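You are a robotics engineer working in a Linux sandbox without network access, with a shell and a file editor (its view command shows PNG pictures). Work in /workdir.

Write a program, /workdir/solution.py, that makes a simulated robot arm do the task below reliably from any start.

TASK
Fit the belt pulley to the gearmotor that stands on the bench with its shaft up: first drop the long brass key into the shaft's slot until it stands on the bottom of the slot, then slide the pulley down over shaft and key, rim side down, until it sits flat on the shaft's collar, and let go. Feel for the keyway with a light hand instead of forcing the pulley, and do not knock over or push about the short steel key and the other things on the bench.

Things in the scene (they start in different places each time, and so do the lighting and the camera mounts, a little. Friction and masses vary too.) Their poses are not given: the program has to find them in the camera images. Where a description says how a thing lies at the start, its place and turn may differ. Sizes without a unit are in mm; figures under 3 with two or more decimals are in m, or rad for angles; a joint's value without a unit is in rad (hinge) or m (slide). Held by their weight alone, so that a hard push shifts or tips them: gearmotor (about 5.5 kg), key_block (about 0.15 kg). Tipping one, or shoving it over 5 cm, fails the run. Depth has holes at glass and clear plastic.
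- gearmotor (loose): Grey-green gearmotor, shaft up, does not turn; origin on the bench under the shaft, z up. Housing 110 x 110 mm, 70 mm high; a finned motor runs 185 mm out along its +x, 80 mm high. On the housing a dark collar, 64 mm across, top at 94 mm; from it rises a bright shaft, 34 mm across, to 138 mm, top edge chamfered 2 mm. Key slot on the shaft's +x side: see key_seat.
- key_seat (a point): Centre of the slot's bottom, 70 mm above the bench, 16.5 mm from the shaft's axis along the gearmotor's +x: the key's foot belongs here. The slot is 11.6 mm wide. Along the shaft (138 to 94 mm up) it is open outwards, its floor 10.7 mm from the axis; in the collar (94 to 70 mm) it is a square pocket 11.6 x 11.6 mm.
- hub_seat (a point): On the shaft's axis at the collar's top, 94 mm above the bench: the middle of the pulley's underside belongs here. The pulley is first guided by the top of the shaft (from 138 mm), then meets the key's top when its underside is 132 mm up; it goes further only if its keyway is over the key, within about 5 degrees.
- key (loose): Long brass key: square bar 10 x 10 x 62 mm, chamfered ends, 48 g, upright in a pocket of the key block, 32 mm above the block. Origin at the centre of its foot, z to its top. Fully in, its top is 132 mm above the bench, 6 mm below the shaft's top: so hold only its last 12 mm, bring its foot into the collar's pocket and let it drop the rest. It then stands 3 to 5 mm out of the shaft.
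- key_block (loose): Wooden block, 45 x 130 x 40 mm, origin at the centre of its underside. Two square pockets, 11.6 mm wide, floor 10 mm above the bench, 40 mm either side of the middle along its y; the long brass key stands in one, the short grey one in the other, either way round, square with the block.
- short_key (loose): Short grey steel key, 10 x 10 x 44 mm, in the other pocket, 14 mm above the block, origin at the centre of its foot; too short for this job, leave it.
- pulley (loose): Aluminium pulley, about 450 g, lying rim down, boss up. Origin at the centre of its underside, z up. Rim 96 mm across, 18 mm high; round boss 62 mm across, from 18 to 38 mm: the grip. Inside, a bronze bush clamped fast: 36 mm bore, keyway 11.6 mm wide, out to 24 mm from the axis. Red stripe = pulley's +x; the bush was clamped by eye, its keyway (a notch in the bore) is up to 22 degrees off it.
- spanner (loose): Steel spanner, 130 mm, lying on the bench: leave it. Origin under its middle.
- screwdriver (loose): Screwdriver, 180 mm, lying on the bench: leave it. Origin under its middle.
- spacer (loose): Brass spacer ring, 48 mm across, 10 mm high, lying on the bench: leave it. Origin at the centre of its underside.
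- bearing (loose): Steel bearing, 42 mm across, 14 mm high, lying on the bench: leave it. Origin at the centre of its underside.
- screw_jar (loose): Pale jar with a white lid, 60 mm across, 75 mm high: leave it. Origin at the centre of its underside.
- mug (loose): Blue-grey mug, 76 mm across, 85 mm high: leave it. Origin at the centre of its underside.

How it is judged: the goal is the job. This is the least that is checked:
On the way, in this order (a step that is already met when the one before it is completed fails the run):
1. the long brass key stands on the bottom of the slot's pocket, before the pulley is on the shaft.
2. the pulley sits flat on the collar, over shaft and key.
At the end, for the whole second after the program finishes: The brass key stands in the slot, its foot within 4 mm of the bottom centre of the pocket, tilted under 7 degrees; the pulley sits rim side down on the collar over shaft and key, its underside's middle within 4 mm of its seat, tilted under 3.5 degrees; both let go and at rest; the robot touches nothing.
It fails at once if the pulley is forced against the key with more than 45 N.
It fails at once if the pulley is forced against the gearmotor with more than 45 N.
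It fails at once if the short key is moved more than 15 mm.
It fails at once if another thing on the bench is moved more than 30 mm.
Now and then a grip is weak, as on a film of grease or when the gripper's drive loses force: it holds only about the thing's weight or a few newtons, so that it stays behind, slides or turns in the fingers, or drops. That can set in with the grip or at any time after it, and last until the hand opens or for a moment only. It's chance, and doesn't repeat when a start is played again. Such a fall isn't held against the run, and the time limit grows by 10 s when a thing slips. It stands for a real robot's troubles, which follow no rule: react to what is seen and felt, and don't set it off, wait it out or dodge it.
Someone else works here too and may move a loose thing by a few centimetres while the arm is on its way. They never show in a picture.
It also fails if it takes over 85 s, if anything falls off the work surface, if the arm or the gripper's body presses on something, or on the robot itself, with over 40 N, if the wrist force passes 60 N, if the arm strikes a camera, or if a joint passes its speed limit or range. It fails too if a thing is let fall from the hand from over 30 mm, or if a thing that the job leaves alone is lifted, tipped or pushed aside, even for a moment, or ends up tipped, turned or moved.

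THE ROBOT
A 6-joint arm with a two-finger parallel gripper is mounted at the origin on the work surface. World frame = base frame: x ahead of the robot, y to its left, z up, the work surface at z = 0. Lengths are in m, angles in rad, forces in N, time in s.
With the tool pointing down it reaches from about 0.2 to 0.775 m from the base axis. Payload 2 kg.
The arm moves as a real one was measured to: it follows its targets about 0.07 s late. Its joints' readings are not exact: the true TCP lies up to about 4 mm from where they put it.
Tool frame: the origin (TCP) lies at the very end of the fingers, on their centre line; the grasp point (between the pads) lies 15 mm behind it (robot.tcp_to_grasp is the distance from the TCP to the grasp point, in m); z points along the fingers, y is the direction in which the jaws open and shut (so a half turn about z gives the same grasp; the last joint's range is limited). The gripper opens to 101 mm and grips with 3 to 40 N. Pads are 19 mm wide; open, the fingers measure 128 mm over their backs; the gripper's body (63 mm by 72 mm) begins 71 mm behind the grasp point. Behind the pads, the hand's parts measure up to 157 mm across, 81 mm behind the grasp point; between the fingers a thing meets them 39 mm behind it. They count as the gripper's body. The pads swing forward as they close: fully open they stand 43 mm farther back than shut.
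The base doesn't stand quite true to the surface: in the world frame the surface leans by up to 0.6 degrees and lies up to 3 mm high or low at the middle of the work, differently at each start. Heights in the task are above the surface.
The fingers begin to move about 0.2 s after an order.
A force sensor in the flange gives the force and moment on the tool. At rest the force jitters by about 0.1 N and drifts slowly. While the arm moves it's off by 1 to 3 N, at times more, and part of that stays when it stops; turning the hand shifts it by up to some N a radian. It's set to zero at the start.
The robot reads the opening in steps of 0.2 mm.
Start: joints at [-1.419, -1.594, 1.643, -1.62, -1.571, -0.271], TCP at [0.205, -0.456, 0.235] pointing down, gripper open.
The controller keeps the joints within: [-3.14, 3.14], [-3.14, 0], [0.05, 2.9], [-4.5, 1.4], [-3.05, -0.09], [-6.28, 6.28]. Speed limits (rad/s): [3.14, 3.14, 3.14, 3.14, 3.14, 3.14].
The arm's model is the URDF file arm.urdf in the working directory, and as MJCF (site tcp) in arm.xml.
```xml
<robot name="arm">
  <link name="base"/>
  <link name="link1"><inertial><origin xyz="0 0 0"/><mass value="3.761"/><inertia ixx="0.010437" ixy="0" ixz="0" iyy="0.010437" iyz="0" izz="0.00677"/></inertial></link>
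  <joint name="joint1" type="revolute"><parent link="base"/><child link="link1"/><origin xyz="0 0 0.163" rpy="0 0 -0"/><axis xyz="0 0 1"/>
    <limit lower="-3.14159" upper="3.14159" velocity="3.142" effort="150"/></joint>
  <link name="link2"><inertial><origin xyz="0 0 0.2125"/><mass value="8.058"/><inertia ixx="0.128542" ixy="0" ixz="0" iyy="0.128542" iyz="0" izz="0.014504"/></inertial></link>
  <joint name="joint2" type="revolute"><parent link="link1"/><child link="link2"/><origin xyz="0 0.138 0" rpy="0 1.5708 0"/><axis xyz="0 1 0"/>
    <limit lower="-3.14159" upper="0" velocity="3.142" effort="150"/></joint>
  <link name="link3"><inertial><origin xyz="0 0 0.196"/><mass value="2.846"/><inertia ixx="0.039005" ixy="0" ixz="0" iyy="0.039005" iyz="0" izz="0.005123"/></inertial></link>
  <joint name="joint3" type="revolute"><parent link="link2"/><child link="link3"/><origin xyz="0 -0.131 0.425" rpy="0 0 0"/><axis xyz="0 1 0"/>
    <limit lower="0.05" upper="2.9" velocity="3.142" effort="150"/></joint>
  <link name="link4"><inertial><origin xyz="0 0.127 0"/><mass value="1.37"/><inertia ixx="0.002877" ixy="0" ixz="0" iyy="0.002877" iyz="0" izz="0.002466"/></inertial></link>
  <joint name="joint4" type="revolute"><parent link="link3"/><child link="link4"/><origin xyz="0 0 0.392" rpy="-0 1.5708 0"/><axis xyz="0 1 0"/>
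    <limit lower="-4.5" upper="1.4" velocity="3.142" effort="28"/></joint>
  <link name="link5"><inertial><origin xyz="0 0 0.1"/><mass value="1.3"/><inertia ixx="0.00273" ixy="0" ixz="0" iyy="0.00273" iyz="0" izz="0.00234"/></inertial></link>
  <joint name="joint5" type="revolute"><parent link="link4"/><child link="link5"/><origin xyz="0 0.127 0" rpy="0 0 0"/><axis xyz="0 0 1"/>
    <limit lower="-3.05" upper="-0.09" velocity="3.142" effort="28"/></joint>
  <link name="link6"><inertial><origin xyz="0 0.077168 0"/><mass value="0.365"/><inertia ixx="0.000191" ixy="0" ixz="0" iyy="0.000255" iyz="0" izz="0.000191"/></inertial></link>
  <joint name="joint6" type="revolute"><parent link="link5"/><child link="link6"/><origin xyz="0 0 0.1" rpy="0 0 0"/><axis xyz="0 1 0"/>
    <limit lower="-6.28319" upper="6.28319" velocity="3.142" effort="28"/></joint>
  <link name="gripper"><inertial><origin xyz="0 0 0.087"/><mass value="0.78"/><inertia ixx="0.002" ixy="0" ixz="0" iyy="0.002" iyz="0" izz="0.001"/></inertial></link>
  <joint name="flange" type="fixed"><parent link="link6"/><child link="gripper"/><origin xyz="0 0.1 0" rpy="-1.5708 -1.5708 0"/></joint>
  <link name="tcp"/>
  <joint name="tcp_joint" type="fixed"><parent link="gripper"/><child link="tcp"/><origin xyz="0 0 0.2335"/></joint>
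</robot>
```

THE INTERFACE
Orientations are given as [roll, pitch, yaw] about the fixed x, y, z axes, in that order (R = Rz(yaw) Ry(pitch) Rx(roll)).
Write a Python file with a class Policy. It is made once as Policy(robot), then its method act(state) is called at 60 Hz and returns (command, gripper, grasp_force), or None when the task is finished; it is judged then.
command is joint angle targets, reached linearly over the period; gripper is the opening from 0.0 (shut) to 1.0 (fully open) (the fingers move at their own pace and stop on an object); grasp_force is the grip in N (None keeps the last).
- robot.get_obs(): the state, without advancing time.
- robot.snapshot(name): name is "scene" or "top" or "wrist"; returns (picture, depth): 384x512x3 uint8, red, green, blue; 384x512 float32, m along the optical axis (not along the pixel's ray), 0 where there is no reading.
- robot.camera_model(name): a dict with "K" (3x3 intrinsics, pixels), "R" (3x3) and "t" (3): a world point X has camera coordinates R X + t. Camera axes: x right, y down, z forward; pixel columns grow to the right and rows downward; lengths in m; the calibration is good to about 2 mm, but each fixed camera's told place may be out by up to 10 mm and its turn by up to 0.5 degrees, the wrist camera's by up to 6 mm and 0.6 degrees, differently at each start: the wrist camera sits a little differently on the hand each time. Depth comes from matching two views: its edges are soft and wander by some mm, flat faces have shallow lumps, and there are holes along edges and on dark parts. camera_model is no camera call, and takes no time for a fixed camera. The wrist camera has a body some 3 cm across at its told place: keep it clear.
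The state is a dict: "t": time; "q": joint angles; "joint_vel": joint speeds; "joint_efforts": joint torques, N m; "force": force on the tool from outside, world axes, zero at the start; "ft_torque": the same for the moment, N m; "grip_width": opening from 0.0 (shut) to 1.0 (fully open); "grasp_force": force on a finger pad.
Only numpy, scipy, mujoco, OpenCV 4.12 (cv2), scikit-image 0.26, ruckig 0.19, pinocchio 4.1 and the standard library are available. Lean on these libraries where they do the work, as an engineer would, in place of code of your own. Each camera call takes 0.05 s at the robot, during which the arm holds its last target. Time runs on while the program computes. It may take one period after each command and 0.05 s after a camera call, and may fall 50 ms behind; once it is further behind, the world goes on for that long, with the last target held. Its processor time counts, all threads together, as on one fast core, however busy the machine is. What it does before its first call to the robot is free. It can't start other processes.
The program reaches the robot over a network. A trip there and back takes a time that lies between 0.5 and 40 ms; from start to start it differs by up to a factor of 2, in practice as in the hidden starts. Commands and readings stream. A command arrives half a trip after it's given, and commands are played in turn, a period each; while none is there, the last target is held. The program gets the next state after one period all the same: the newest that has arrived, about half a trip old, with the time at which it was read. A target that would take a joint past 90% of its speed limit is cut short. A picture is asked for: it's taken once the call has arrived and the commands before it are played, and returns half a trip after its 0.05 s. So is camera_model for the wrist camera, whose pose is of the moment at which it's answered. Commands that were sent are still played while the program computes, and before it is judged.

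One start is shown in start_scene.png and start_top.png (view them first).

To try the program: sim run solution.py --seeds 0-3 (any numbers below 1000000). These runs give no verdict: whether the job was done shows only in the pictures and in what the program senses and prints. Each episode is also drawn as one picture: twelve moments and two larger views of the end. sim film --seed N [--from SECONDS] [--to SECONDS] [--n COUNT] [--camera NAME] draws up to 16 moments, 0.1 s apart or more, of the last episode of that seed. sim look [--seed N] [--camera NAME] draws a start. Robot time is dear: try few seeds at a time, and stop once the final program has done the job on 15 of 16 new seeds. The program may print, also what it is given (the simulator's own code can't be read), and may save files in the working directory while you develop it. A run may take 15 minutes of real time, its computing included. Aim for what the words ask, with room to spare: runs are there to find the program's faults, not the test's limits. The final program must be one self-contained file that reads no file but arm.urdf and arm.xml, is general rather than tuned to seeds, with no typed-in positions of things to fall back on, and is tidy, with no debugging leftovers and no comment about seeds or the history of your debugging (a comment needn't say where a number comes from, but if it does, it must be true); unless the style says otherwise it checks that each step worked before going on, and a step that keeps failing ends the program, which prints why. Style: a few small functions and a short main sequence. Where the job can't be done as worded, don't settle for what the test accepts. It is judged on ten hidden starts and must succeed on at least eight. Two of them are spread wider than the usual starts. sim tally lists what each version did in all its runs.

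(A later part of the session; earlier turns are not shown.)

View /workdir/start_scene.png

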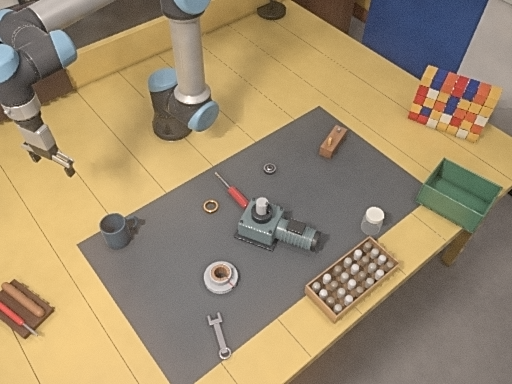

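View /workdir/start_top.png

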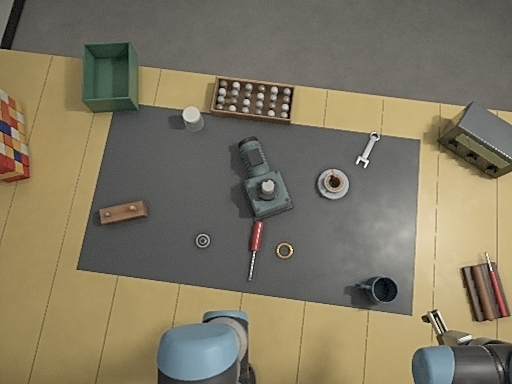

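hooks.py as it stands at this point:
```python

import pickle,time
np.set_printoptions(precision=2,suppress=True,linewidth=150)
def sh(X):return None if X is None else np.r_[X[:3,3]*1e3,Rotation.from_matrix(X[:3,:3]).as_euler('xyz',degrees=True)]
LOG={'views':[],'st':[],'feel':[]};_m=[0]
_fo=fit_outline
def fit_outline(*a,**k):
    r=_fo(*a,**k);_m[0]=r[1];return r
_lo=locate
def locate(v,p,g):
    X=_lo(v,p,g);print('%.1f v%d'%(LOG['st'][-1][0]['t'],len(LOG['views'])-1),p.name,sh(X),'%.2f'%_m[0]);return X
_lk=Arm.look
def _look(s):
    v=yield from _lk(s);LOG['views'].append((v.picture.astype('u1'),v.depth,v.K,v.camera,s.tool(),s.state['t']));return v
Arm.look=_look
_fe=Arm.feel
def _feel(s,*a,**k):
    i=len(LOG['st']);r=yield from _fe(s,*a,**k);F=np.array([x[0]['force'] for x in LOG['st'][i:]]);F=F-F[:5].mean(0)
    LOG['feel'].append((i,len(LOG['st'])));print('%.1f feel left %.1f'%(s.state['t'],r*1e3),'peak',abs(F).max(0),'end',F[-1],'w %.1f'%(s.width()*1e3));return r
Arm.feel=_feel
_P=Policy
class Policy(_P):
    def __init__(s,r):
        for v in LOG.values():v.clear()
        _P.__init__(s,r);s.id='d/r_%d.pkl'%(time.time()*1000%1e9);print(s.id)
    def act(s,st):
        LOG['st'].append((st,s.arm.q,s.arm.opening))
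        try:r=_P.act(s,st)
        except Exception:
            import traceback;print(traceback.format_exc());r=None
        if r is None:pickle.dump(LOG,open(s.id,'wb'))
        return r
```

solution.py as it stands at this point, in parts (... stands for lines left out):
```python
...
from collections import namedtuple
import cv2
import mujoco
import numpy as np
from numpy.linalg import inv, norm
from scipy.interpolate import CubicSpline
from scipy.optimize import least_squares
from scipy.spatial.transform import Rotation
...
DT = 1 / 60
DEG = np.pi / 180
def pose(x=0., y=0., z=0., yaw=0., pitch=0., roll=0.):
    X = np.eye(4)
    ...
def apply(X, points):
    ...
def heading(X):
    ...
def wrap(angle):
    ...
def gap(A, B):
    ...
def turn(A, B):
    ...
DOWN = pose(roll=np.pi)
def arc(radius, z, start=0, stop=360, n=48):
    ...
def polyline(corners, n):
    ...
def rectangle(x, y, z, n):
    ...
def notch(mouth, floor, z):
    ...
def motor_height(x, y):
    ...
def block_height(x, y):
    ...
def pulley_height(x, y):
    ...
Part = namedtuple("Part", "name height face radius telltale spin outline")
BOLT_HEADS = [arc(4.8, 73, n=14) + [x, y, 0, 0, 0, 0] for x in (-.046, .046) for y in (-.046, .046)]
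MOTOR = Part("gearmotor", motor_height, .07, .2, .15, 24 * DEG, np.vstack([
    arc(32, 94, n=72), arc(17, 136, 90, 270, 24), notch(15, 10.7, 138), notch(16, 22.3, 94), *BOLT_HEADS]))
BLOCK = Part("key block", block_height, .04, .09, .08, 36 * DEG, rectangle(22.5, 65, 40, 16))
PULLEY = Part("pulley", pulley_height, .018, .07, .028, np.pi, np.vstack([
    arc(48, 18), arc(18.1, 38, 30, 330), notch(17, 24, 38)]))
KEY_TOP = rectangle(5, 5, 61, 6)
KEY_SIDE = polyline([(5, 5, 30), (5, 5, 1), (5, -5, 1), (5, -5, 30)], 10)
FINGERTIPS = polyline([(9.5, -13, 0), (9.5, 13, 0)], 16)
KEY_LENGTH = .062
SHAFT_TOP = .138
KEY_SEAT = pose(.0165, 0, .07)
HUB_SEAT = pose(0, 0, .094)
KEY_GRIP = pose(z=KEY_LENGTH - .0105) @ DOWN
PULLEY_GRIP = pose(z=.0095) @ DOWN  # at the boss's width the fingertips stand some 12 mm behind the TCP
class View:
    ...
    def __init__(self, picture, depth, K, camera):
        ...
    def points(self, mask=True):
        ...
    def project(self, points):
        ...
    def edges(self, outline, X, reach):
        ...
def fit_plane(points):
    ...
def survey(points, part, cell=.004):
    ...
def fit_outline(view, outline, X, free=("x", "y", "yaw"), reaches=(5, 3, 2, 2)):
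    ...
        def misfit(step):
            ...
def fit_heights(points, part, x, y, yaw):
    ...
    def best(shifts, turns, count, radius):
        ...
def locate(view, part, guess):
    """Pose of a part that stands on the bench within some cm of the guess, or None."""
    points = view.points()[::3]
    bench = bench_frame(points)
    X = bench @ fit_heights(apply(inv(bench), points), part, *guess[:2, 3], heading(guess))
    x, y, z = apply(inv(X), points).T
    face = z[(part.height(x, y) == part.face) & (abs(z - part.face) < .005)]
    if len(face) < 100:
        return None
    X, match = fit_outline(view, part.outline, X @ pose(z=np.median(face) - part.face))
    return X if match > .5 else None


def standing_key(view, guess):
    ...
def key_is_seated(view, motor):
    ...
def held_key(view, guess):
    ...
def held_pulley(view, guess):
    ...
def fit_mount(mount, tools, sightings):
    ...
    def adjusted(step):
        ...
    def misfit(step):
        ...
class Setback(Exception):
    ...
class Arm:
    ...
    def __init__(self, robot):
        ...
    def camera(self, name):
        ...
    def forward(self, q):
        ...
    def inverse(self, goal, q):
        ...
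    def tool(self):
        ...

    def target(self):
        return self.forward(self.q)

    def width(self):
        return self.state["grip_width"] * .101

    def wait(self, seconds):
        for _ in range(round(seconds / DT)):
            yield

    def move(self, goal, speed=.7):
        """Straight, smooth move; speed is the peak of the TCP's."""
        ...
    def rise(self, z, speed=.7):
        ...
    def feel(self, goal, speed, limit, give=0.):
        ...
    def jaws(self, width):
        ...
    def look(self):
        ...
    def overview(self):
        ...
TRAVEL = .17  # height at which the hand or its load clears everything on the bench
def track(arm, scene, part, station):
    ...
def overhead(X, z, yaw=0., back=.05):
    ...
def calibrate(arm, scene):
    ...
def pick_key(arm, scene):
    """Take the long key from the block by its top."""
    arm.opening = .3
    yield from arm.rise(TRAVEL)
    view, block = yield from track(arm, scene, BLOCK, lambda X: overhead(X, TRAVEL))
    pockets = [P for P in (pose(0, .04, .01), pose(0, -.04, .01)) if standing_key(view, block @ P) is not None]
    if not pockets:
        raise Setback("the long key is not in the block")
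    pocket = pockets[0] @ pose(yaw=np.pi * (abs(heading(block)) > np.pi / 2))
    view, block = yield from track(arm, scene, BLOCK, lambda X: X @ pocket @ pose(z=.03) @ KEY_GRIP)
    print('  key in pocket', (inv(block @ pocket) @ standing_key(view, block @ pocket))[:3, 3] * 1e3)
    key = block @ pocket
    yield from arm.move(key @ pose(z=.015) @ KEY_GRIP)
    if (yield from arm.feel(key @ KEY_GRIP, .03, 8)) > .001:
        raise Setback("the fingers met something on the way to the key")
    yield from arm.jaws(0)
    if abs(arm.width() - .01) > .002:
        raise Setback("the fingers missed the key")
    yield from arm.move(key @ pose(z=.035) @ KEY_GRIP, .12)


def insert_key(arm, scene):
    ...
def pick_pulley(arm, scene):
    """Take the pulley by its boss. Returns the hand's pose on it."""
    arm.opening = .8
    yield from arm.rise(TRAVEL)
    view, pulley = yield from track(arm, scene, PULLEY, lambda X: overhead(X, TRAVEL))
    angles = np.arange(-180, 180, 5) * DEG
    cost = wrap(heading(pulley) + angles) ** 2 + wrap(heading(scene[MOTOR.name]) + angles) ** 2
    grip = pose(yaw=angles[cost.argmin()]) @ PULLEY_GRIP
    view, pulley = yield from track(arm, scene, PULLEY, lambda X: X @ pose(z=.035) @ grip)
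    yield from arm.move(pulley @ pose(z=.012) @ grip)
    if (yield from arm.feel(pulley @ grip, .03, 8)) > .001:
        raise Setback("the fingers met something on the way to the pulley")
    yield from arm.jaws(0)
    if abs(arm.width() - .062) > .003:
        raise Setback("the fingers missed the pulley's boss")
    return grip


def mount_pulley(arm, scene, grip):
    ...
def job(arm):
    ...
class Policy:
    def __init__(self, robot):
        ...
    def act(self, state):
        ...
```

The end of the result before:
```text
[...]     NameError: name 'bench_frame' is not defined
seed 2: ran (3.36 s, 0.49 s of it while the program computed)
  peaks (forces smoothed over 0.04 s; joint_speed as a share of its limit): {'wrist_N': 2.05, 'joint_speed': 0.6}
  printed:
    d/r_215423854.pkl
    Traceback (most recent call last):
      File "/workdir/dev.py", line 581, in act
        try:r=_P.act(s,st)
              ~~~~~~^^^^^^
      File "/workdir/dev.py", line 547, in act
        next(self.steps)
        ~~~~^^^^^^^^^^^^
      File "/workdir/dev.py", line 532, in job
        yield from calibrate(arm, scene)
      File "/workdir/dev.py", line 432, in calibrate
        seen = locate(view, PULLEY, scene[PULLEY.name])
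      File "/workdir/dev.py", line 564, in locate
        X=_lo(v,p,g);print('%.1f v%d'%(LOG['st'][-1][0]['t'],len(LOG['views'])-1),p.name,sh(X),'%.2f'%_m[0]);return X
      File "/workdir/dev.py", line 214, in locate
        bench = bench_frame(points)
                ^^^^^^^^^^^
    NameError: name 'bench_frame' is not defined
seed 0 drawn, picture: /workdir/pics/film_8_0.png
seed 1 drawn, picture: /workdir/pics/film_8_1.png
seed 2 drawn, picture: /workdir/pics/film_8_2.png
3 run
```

```bash
cd /workdir; sed -i 's/bench_frame(/fit_plane(/' solution.py; cat solution.py hooks.py > dev.py; sim run dev.py --seeds 0-1
```

```text
seed 0: ran (11.67 s, 0.49 s of it while the program computed)
  peaks (forces smoothed over 0.04 s; joint_speed as a share of its limit): {'wrist_N': 4.51, 'joint_speed': 0.72}
  printed:
    d/r_215752768.pkl
    1.7 v0 pulley [ 513.07 -391.39    5.47   -0.56    0.55  168.11] 0.98
    3.3 v1 pulley [ 508.61 -394.64    5.16   -0.89   -0.12  168.38] 0.96
    4.8 v2 pulley [ 511.03 -397.9     5.48   -0.28   -0.5   168.47] 0.94
      calib 0.19350398236672728 0.875 [ 3.34 -3.2   3.86] [-0.54  0.04 -0.68]
    7.5 v3 key block [ 500.76  230.74    3.89   -0.38    0.06 -178.64] 0.91
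    8.0 v4 key block [ 500.75  230.71    3.88   -0.37    0.1  -178.63] 0.94
    8.8 v5 key block [ 501.35  230.52    3.83   -0.38    0.02 -178.56] 0.92
      key in pocket [-0.29 -0.    0.  ]
    9.8 feel left 0.0 peak [0.81 1.3  2.19] end [-0.26 -0.75  1.07] w 30.3
    Giving up: the fingers missed the key
seed 1: ran (11.99 s, 0.48 s of it while the program computed)
  peaks (forces smoothed over 0.04 s; joint_speed as a share of its limit): {'wrist_N': 4.45, 'joint_speed': 0.72}
  printed:
    d/r_215752768.pkl
    1.6 v0 pulley [ 439.94 -335.1     3.63   -0.08   -0.12  175.2 ] 1.00
    3.2 v1 pulley [ 431.6  -333.34    3.28   -0.15   -0.43  175.15] 1.00
    4.7 v2 pulley [ 428.57 -340.78    3.75    0.13   -0.55  175.66] 0.99
      calib 0.0392336483355663 1.0 [2.66 3.5  1.65] [-0.22  0.09 -0.61]
    7.9 v3 key block [415.6  352.57   1.29  -0.05   0.37  -7.34] 0.98
    8.3 v4 key block [415.53 352.45   1.12  -0.04   0.36  -6.98] 1.00
    9.1 v5 key block [415.92 352.74   1.41  -0.07   0.41  -7.1 ] 1.00
      key in pocket [-0.28 -0.86  0.  ]
    10.1 feel left 0.0 peak [1.44 0.85 2.7 ] end [-0.33 -0.08  2.16] w 30.3
    Giving up: the fingers missed the key
seed 0 drawn, picture: /workdir/pics/film_10_0.png
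seed 1 drawn, picture: /workdir/pics/film_10_1.png
2 run
```

```bash
cd /workdir; sed -i "s/s.id='d\/r_%d.pkl'%(time.time()\*1000%1e9)/s.id='d\/r_%d.pkl'%(time.time_ns()\/\/1000%10**11)/" hooks.py; python -c "
import pickle,numpy as np
np.set_printoptions(precision=2,suppress=True)
L=pickle.load(open('d/r_215752768.pkl','rb'))
for s,q,o in L['st'][-110::2]:print('%.2f %.1f %.1f'%(s['t'],s['grip_width']*101,s['grasp_force']),o,s['force'])"
```

View /workdir/pics/film_10_0.png

```text
8.76 30.3 0.0 0.3 [ 2.32  3.97 -0.17]
8.79 30.3 0.0 0.3 [ 2.25  4.09 -0.39]
8.82 30.3 0.0 0.3 [ 2.16  3.34 -0.92]
8.86 30.3 0.0 0.3 [ 2.51  3.78 -0.31]
8.89 30.3 0.0 0.3 [ 2.28  4.56 -1.98]
8.93 30.3 0.0 0.3 [ 2.83  5.15 -2.38]
8.96 30.3 0.0 0.3 [ 1.77  5.26 -2.  ]
8.99 30.3 0.0 0.3 [ 2.53  4.75 -1.17]
9.03 30.3 0.0 0.3 [ 2.26  3.34 -0.74]
9.06 30.3 0.0 0.3 [ 2.27  3.83 -0.11]
9.09 30.3 0.0 0.3 [ 2.21  3.44 -0.09]
9.12 30.3 0.0 0.3 [1.56 3.42 0.27]
9.24 30.3 0.0 0.3 [1.88 3.59 0.38]
9.28 30.3 0.0 0.3 [1.84 3.57 0.29]
9.31 30.3 0.0 0.3 [1.83 3.88 1.1 ]
9.34 30.3 0.0 0.3 [1.41 3.46 2.25]
9.38 30.3 0.0 0.3 [1.39 2.88 1.41]
9.41 30.3 0.0 0.3 [ 2.02  4.63 -0.37]
9.44 30.3 0.0 0.3 [ 2.02  3.84 -0.19]
9.47 30.3 0.0 0.3 [ 1.98  3.82 -1.37]
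9.51 30.3 0.0 0.3 [ 1.87  4.13 -0.1 ]
9.54 30.3 0.0 0.3 [1.91 4.72 0.25]
9.57 30.3 0.0 0.3 [2.01 4.67 0.93]
9.61 30.3 0.0 0.3 [1.8  4.69 1.03]
9.64 30.3 0.0 0.3 [1.97 4.35 0.89]
9.68 30.3 0.0 0.3 [2.41 4.68 0.7 ]
9.71 30.3 0.0 0.3 [2.15 4.91 1.03]
9.74 30.3 0.0 0.3 [1.88 4.27 1.61]
9.78 30.3 0.0 0.3 [0.56 4.01 1.06]
9.81 30.3 0.0 0.3 [1.33 3.74 0.95]
9.84 30.3 0.0 0.3 [1.65 3.93 0.47]
9.88 30.3 0.0 0.3 [ 1.27  4.19 -0.01]
9.91 30.3 0.0 0.3 [1.03 4.1  0.13]
9.94 30.3 0.0 0.3 [ 1.4   3.83 -0.21]
9.97 30.3 0.0 0.3 [ 1.48  3.88 -0.44]
10.01 30.3 0.0 0.3 [2.17 4.02 0.22]
10.04 30.3 0.0 0.3 [2.56 3.59 0.83]
10.07 30.3 0.0 0.3 [2.56 3.78 0.64]
10.11 30.3 0.0 0.3 [1.67 3.98 1.08]
10.14 30.3 0.0 0.0 [2.65 3.55 1.  ]
10.18 30.3 0.0 0.0 [2.8  4.18 0.3 ]
10.21 30.3 0.0 0.0 [ 2.63  3.77 -0.24]
10.24 30.3 0.0 0.0 [ 2.38  3.87 -0.21]
10.28 30.3 0.0 0.0 [ 2.31  3.72 -0.45]
10.31 30.3 0.0 0.0 [ 2.24  3.96 -0.21]
10.34 30.3 0.0 0.0 [ 2.46  3.92 -0.16]
10.38 27.2 0.0 0.0 [ 2.37  3.97 -0.17]
10.41 23.0 0.0 0.0 [2.34 3.97 0.05]
10.44 18.9 0.0 0.0 [2.57 3.81 0.11]
10.47 14.7 0.0 0.0 [ 2.31  3.86 -0.18]
10.51 10.5 0.0 0.0 [2.54 3.95 0.07]
10.54 7.7 32.0 0.0 [1.46 3.4  6.97]
10.57 7.2 35.2 0.0 [1.47 3.55 3.69]
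10.61 7.2 35.2 0.0 [1.76 3.78 3.83]
10.64 7.2 35.2 0.0 [1.75 3.46 3.85]
```

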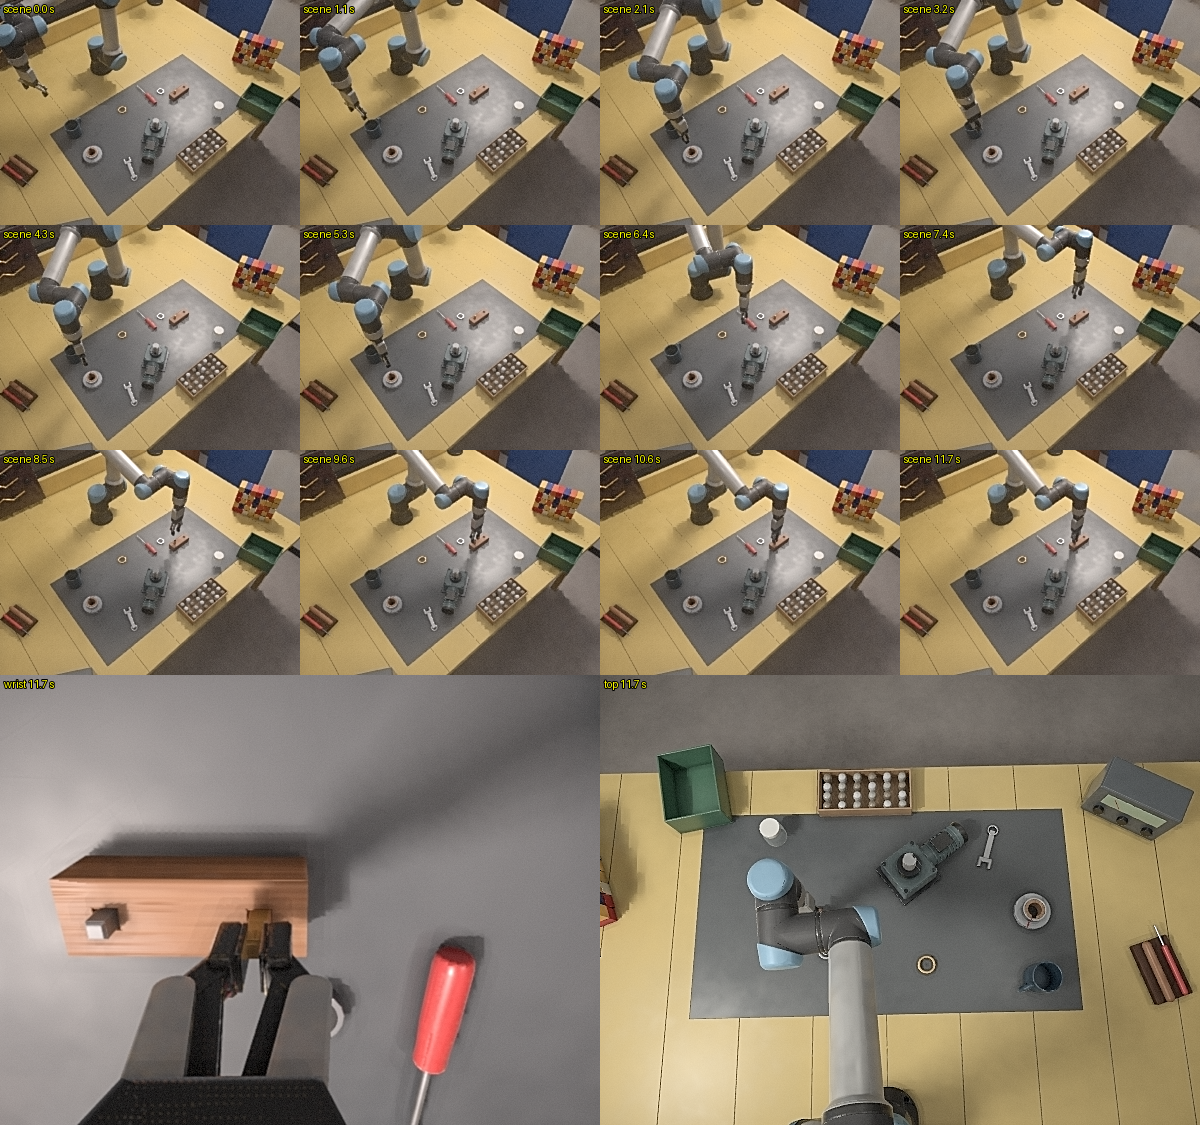

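```bash
cd /workdir; python - <<'E'
s=open('solution.py').read()
s=s.replace("if abs(arm.width() - .01) > .002:","if not arm.holds(.01):").replace("if abs(arm.width() - .062) > .003:","if not arm.holds(.062):")
s=s.replace('''    def wait(self''','''    def holds(self, width):
        """Whether the fingers have stopped on a thing this wide. Under load the opening reads up to 3 mm low."""
        return -.006 < self.width() - width < .003

    def wait(self''')
open('solution.py','w').write(s)
E
cat solution.py hooks.py > dev.py; sim run dev.py --seeds 0-2
```

```text
seed 0: ran (14.32 s, 0.47 s of it while the program computed)
  peaks (forces smoothed over 0.04 s; joint_speed as a share of its limit): {'wrist_N': 4.51, 'joint_speed': 0.72}
  printed:
    d/r_16203192285.pkl
    1.7 v0 pulley [ 513.06 -391.39    5.43   -0.55    0.54  167.73] 0.99
    3.3 v1 pulley [ 508.64 -394.67    5.14   -0.89   -0.13  168.21] 0.97
    4.7 v2 pulley [ 510.99 -397.99    5.41   -0.29   -0.5   168.57] 0.94
      calib 0.14517355399601417 0.9375 [ 3.4  -3.15  3.76] [-0.54  0.03 -0.67]
    7.5 v3 key block [ 500.83  230.71    4.01   -0.39    0.08 -178.71] 0.94
    8.0 v4 key block [ 500.67  230.72    4.02   -0.39    0.09 -178.51] 0.92
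    8.8 v5 key block [ 501.37  230.51    3.94   -0.39   -0.03 -178.61] 0.93
      key in pocket [ 0.06 -0.11  0.  ]
    9.8 feel left 0.0 peak [1.08 1.19 2.15] end [-0.53 -0.1   1.45] w 30.3
    12.5 v6 gearmotor [625.02 -65.45   3.17   0.29   0.26 -53.4 ] 0.87
    12.9 v7 gearmotor [624.93 -65.3    3.27   0.29   0.28 -53.32] 0.85
    Giving up: the key has left the hand
seed 1: ran (34.45 s, 0.47 s of it while the program computed)
  peaks (forces smoothed over 0.04 s; joint_speed as a share of its limit): {'wrist_N': 10.08, 'joint_speed': 0.72}
  printed:
    d/r_16203188668.pkl
    1.6 v0 pulley [ 439.98 -335.1     3.69   -0.08   -0.13  175.15] 1.00
    3.2 v1 pulley [ 431.57 -333.35    3.31   -0.15   -0.43  175.28] 1.00
    4.7 v2 pulley [ 428.6  -340.74    3.79    0.09   -0.55  175.76] 1.00
      calib 0.07280218051436416 0.9375 [2.75 3.51 1.56] [-0.21  0.07 -0.64]
    7.8 v3 key block [415.61 352.65   1.32  -0.04   0.38  -7.21] 1.00
    8.3 v4 key block [415.53 352.49   1.26  -0.04   0.38  -7.01] 1.00
    9.1 v5 key block [415.87 352.72   1.54  -0.05   0.41  -7.06] 1.00
      key in pocket [ 0.93 -0.86  0.  ]
    10.1 feel left 0.0 peak [1.35 0.71 2.6 ] end [ 0.04 -0.03  1.32] w 30.3
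    13.1 v6 gearmotor [568.26 148.72   0.8    0.32   0.24  54.14] 0.86
    13.7 v7 gearmotor [568.34 148.58   0.9    0.31   0.23  54.27] 0.81
      side 180 1.588266826590397 -0.2768545631513348 0.4646532161824467
      held key [ 0.51 -0.48  0.  ]
    16.7 feel left 0.0 peak [1.25 1.69 1.56] end [-0.02 -0.79  1.27] w 7.2
    18.3 v9 gearmotor [568.58 148.82   0.55   0.3    0.25  54.06] 0.78
    20.1 v10 pulley [ 434.47 -338.32    1.82    0.03   -0.38  176.03] 1.00
    20.5 v11 pulley [ 434.52 -338.18    1.71    0.04   -0.4   175.94] 0.98
    21.6 v12 pulley [ 434.75 -338.5     1.81    0.05   -0.39  176.02] 0.98
    22.5 feel left 0.0 peak [0.84 0.78 3.05] end [0.06 0.49 2.41] w 80.8
    26.5 v13 gearmotor [568.98 149.52   0.65   0.34   0.2   54.05] 0.68
      held pulley [-0.1   0.23 -0.88  0.03  0.16  0.42]
    28.9 feel left 0.0 peak [1.23 1.14 1.37] end [0.27 0.46 0.25] w 60.3
    30.5 feel left 0.0 peak [1.3  1.1  1.42] end [0.52 0.43 0.39] w 60.3
    31.9 feel left 3.6 peak [2.75 1.5  9.53] end [-2.36 -1.08  8.99] w 60.3
      seated at [-0.04  0.01 93.77 -0.02 -0.01  0.  ]
      final [ 0.01  0.44 94.08  0.22  0.02  0.13]
seed 2: ran (30.95 s, 0.43 s of it while the program computed)
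  peaks (forces smoothed over 0.04 s; joint_speed as a share of its limit): {'wrist_N': 8.28, 'joint_speed': 0.72}; upsets: ['gearmotor was moved 19 mm at 6.2 s']
  printed:
    d/r_16203172399.pkl
    1.9 v0 pulley [ 572.96 -242.61   -1.51    0.26    0.22  -28.26] 0.98
    3.5 v1 pulley [ 569.08 -249.58   -1.85    0.24   -0.2   -27.58] 0.91
    5.0 v2 pulley [ 574.33 -252.7    -1.59    0.61   -0.18  -28.28] 0.93
      calib 0.07474218393915485 1.0 [ 5.64 -0.7   0.37] [ 0.26 -0.07 -0.89]
    7.5 v3 key block [599.46 274.17   1.85  -0.46   0.14 178.31] 0.98
    7.9 v4 key block [599.56 274.15   1.7   -0.46   0.17 178.23] 1.00
    8.7 v5 key block [599.8  274.3    2.06  -0.46   0.11 178.21] 1.00
      key in pocket [-0.26 -0.48  0.  ]
    9.7 feel left 0.0 peak [1.44 0.93 2.14] end [0.51 0.89 1.55] w 30.3
    12.3 v6 gearmotor [530.99   1.27  -0.8    0.48  -0.05 -19.86] 0.79
    12.8 v7 gearmotor [530.92   1.38  -0.68   0.49  -0.04 -19.78] 0.86
      side 187 -1.0207543157737042 0.4472103953087193 0.04038747262469656
      held key [-0.03 -0.57  0.  ]
    15.8 feel left 0.0 peak [1.75 1.03 2.66] end [-0.37  0.19  0.68] w 7.5
    17.4 v9 gearmotor [531.39   1.27  -0.87   0.49  -0.06 -20.13] 0.80
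    18.6 v10 pulley [ 574.05 -247.68   -2.12    0.46    0.    -27.35] 0.98
    19.1 v11 pulley [ 574.07 -247.57   -2.02    0.44    0.01  -28.03] 0.91
    20.0 v12 pulley [ 574.29 -247.85   -1.45    0.44    0.05  -27.92] 0.94
    20.9 feel left 0.0 peak [1.04 0.86 2.59] end [-0.48  0.43  2.59] w 80.8
    23.1 v13 gearmotor [531.37   1.18  -0.64   0.45  -0.03 -19.85] 0.80
      held pulley [ 0.24  0.16 -0.61  0.05  0.   -0.01]
    25.5 feel left 0.0 peak [1.07 1.31 2.51] end [-0.55 -0.11  1.06] w 60.3
    27.1 feel left 0.0 peak [1.85 1.19 1.75] end [ 0.44  0.05 -0.97] w 60.3
    28.4 feel left 4.1 peak [1.13 0.95 9.12] end [-0.52  0.55  8.06] w 60.3
      seated at [ 0.04  0.05 94.24  0.01 -0.02  0.  ]
      final [-0.73  0.06 94.22  0.02  0.1   0.66]
seed 0 drawn, picture: /workdir/pics/film_13_0.png
seed 1 drawn, picture: /workdir/pics/film_13_1.png
seed 2 drawn, picture: /workdir/pics/film_13_2.png
3 run
```

View /workdir/pics/film_13_0.png

```bash
cd /workdir; cat > a4.py <<'E'
import pickle,cv2,numpy as np
cm=lambda x,a,b:cv2.applyColorMap(np.clip((x-a)/(b-a)*255,0,255).astype('uint8'),cv2.COLORMAP_TURBO)
rows=[]
for f in ['16203192285','16203188668','16203172399']:
    V=pickle.load(open(f'd/r_{f}.pkl','rb'))['views']
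    cr=lambda im,i=cv2.INTER_CUBIC:cv2.resize(im[140:240,165:265],(384,384),interpolation=i)
    rows.append(np.hstack([cr(V[7][0][...,::-1]),cr(cm(V[7][1],.17,.3),0),cr(V[min(8,len(V)-1)][0][...,::-1]),V[min(13,len(V)-1)][0][...,::-1]]))
cv2.imwrite('m.png',np.vstack(rows))
E
python a4.py
```

View /workdir/m.png

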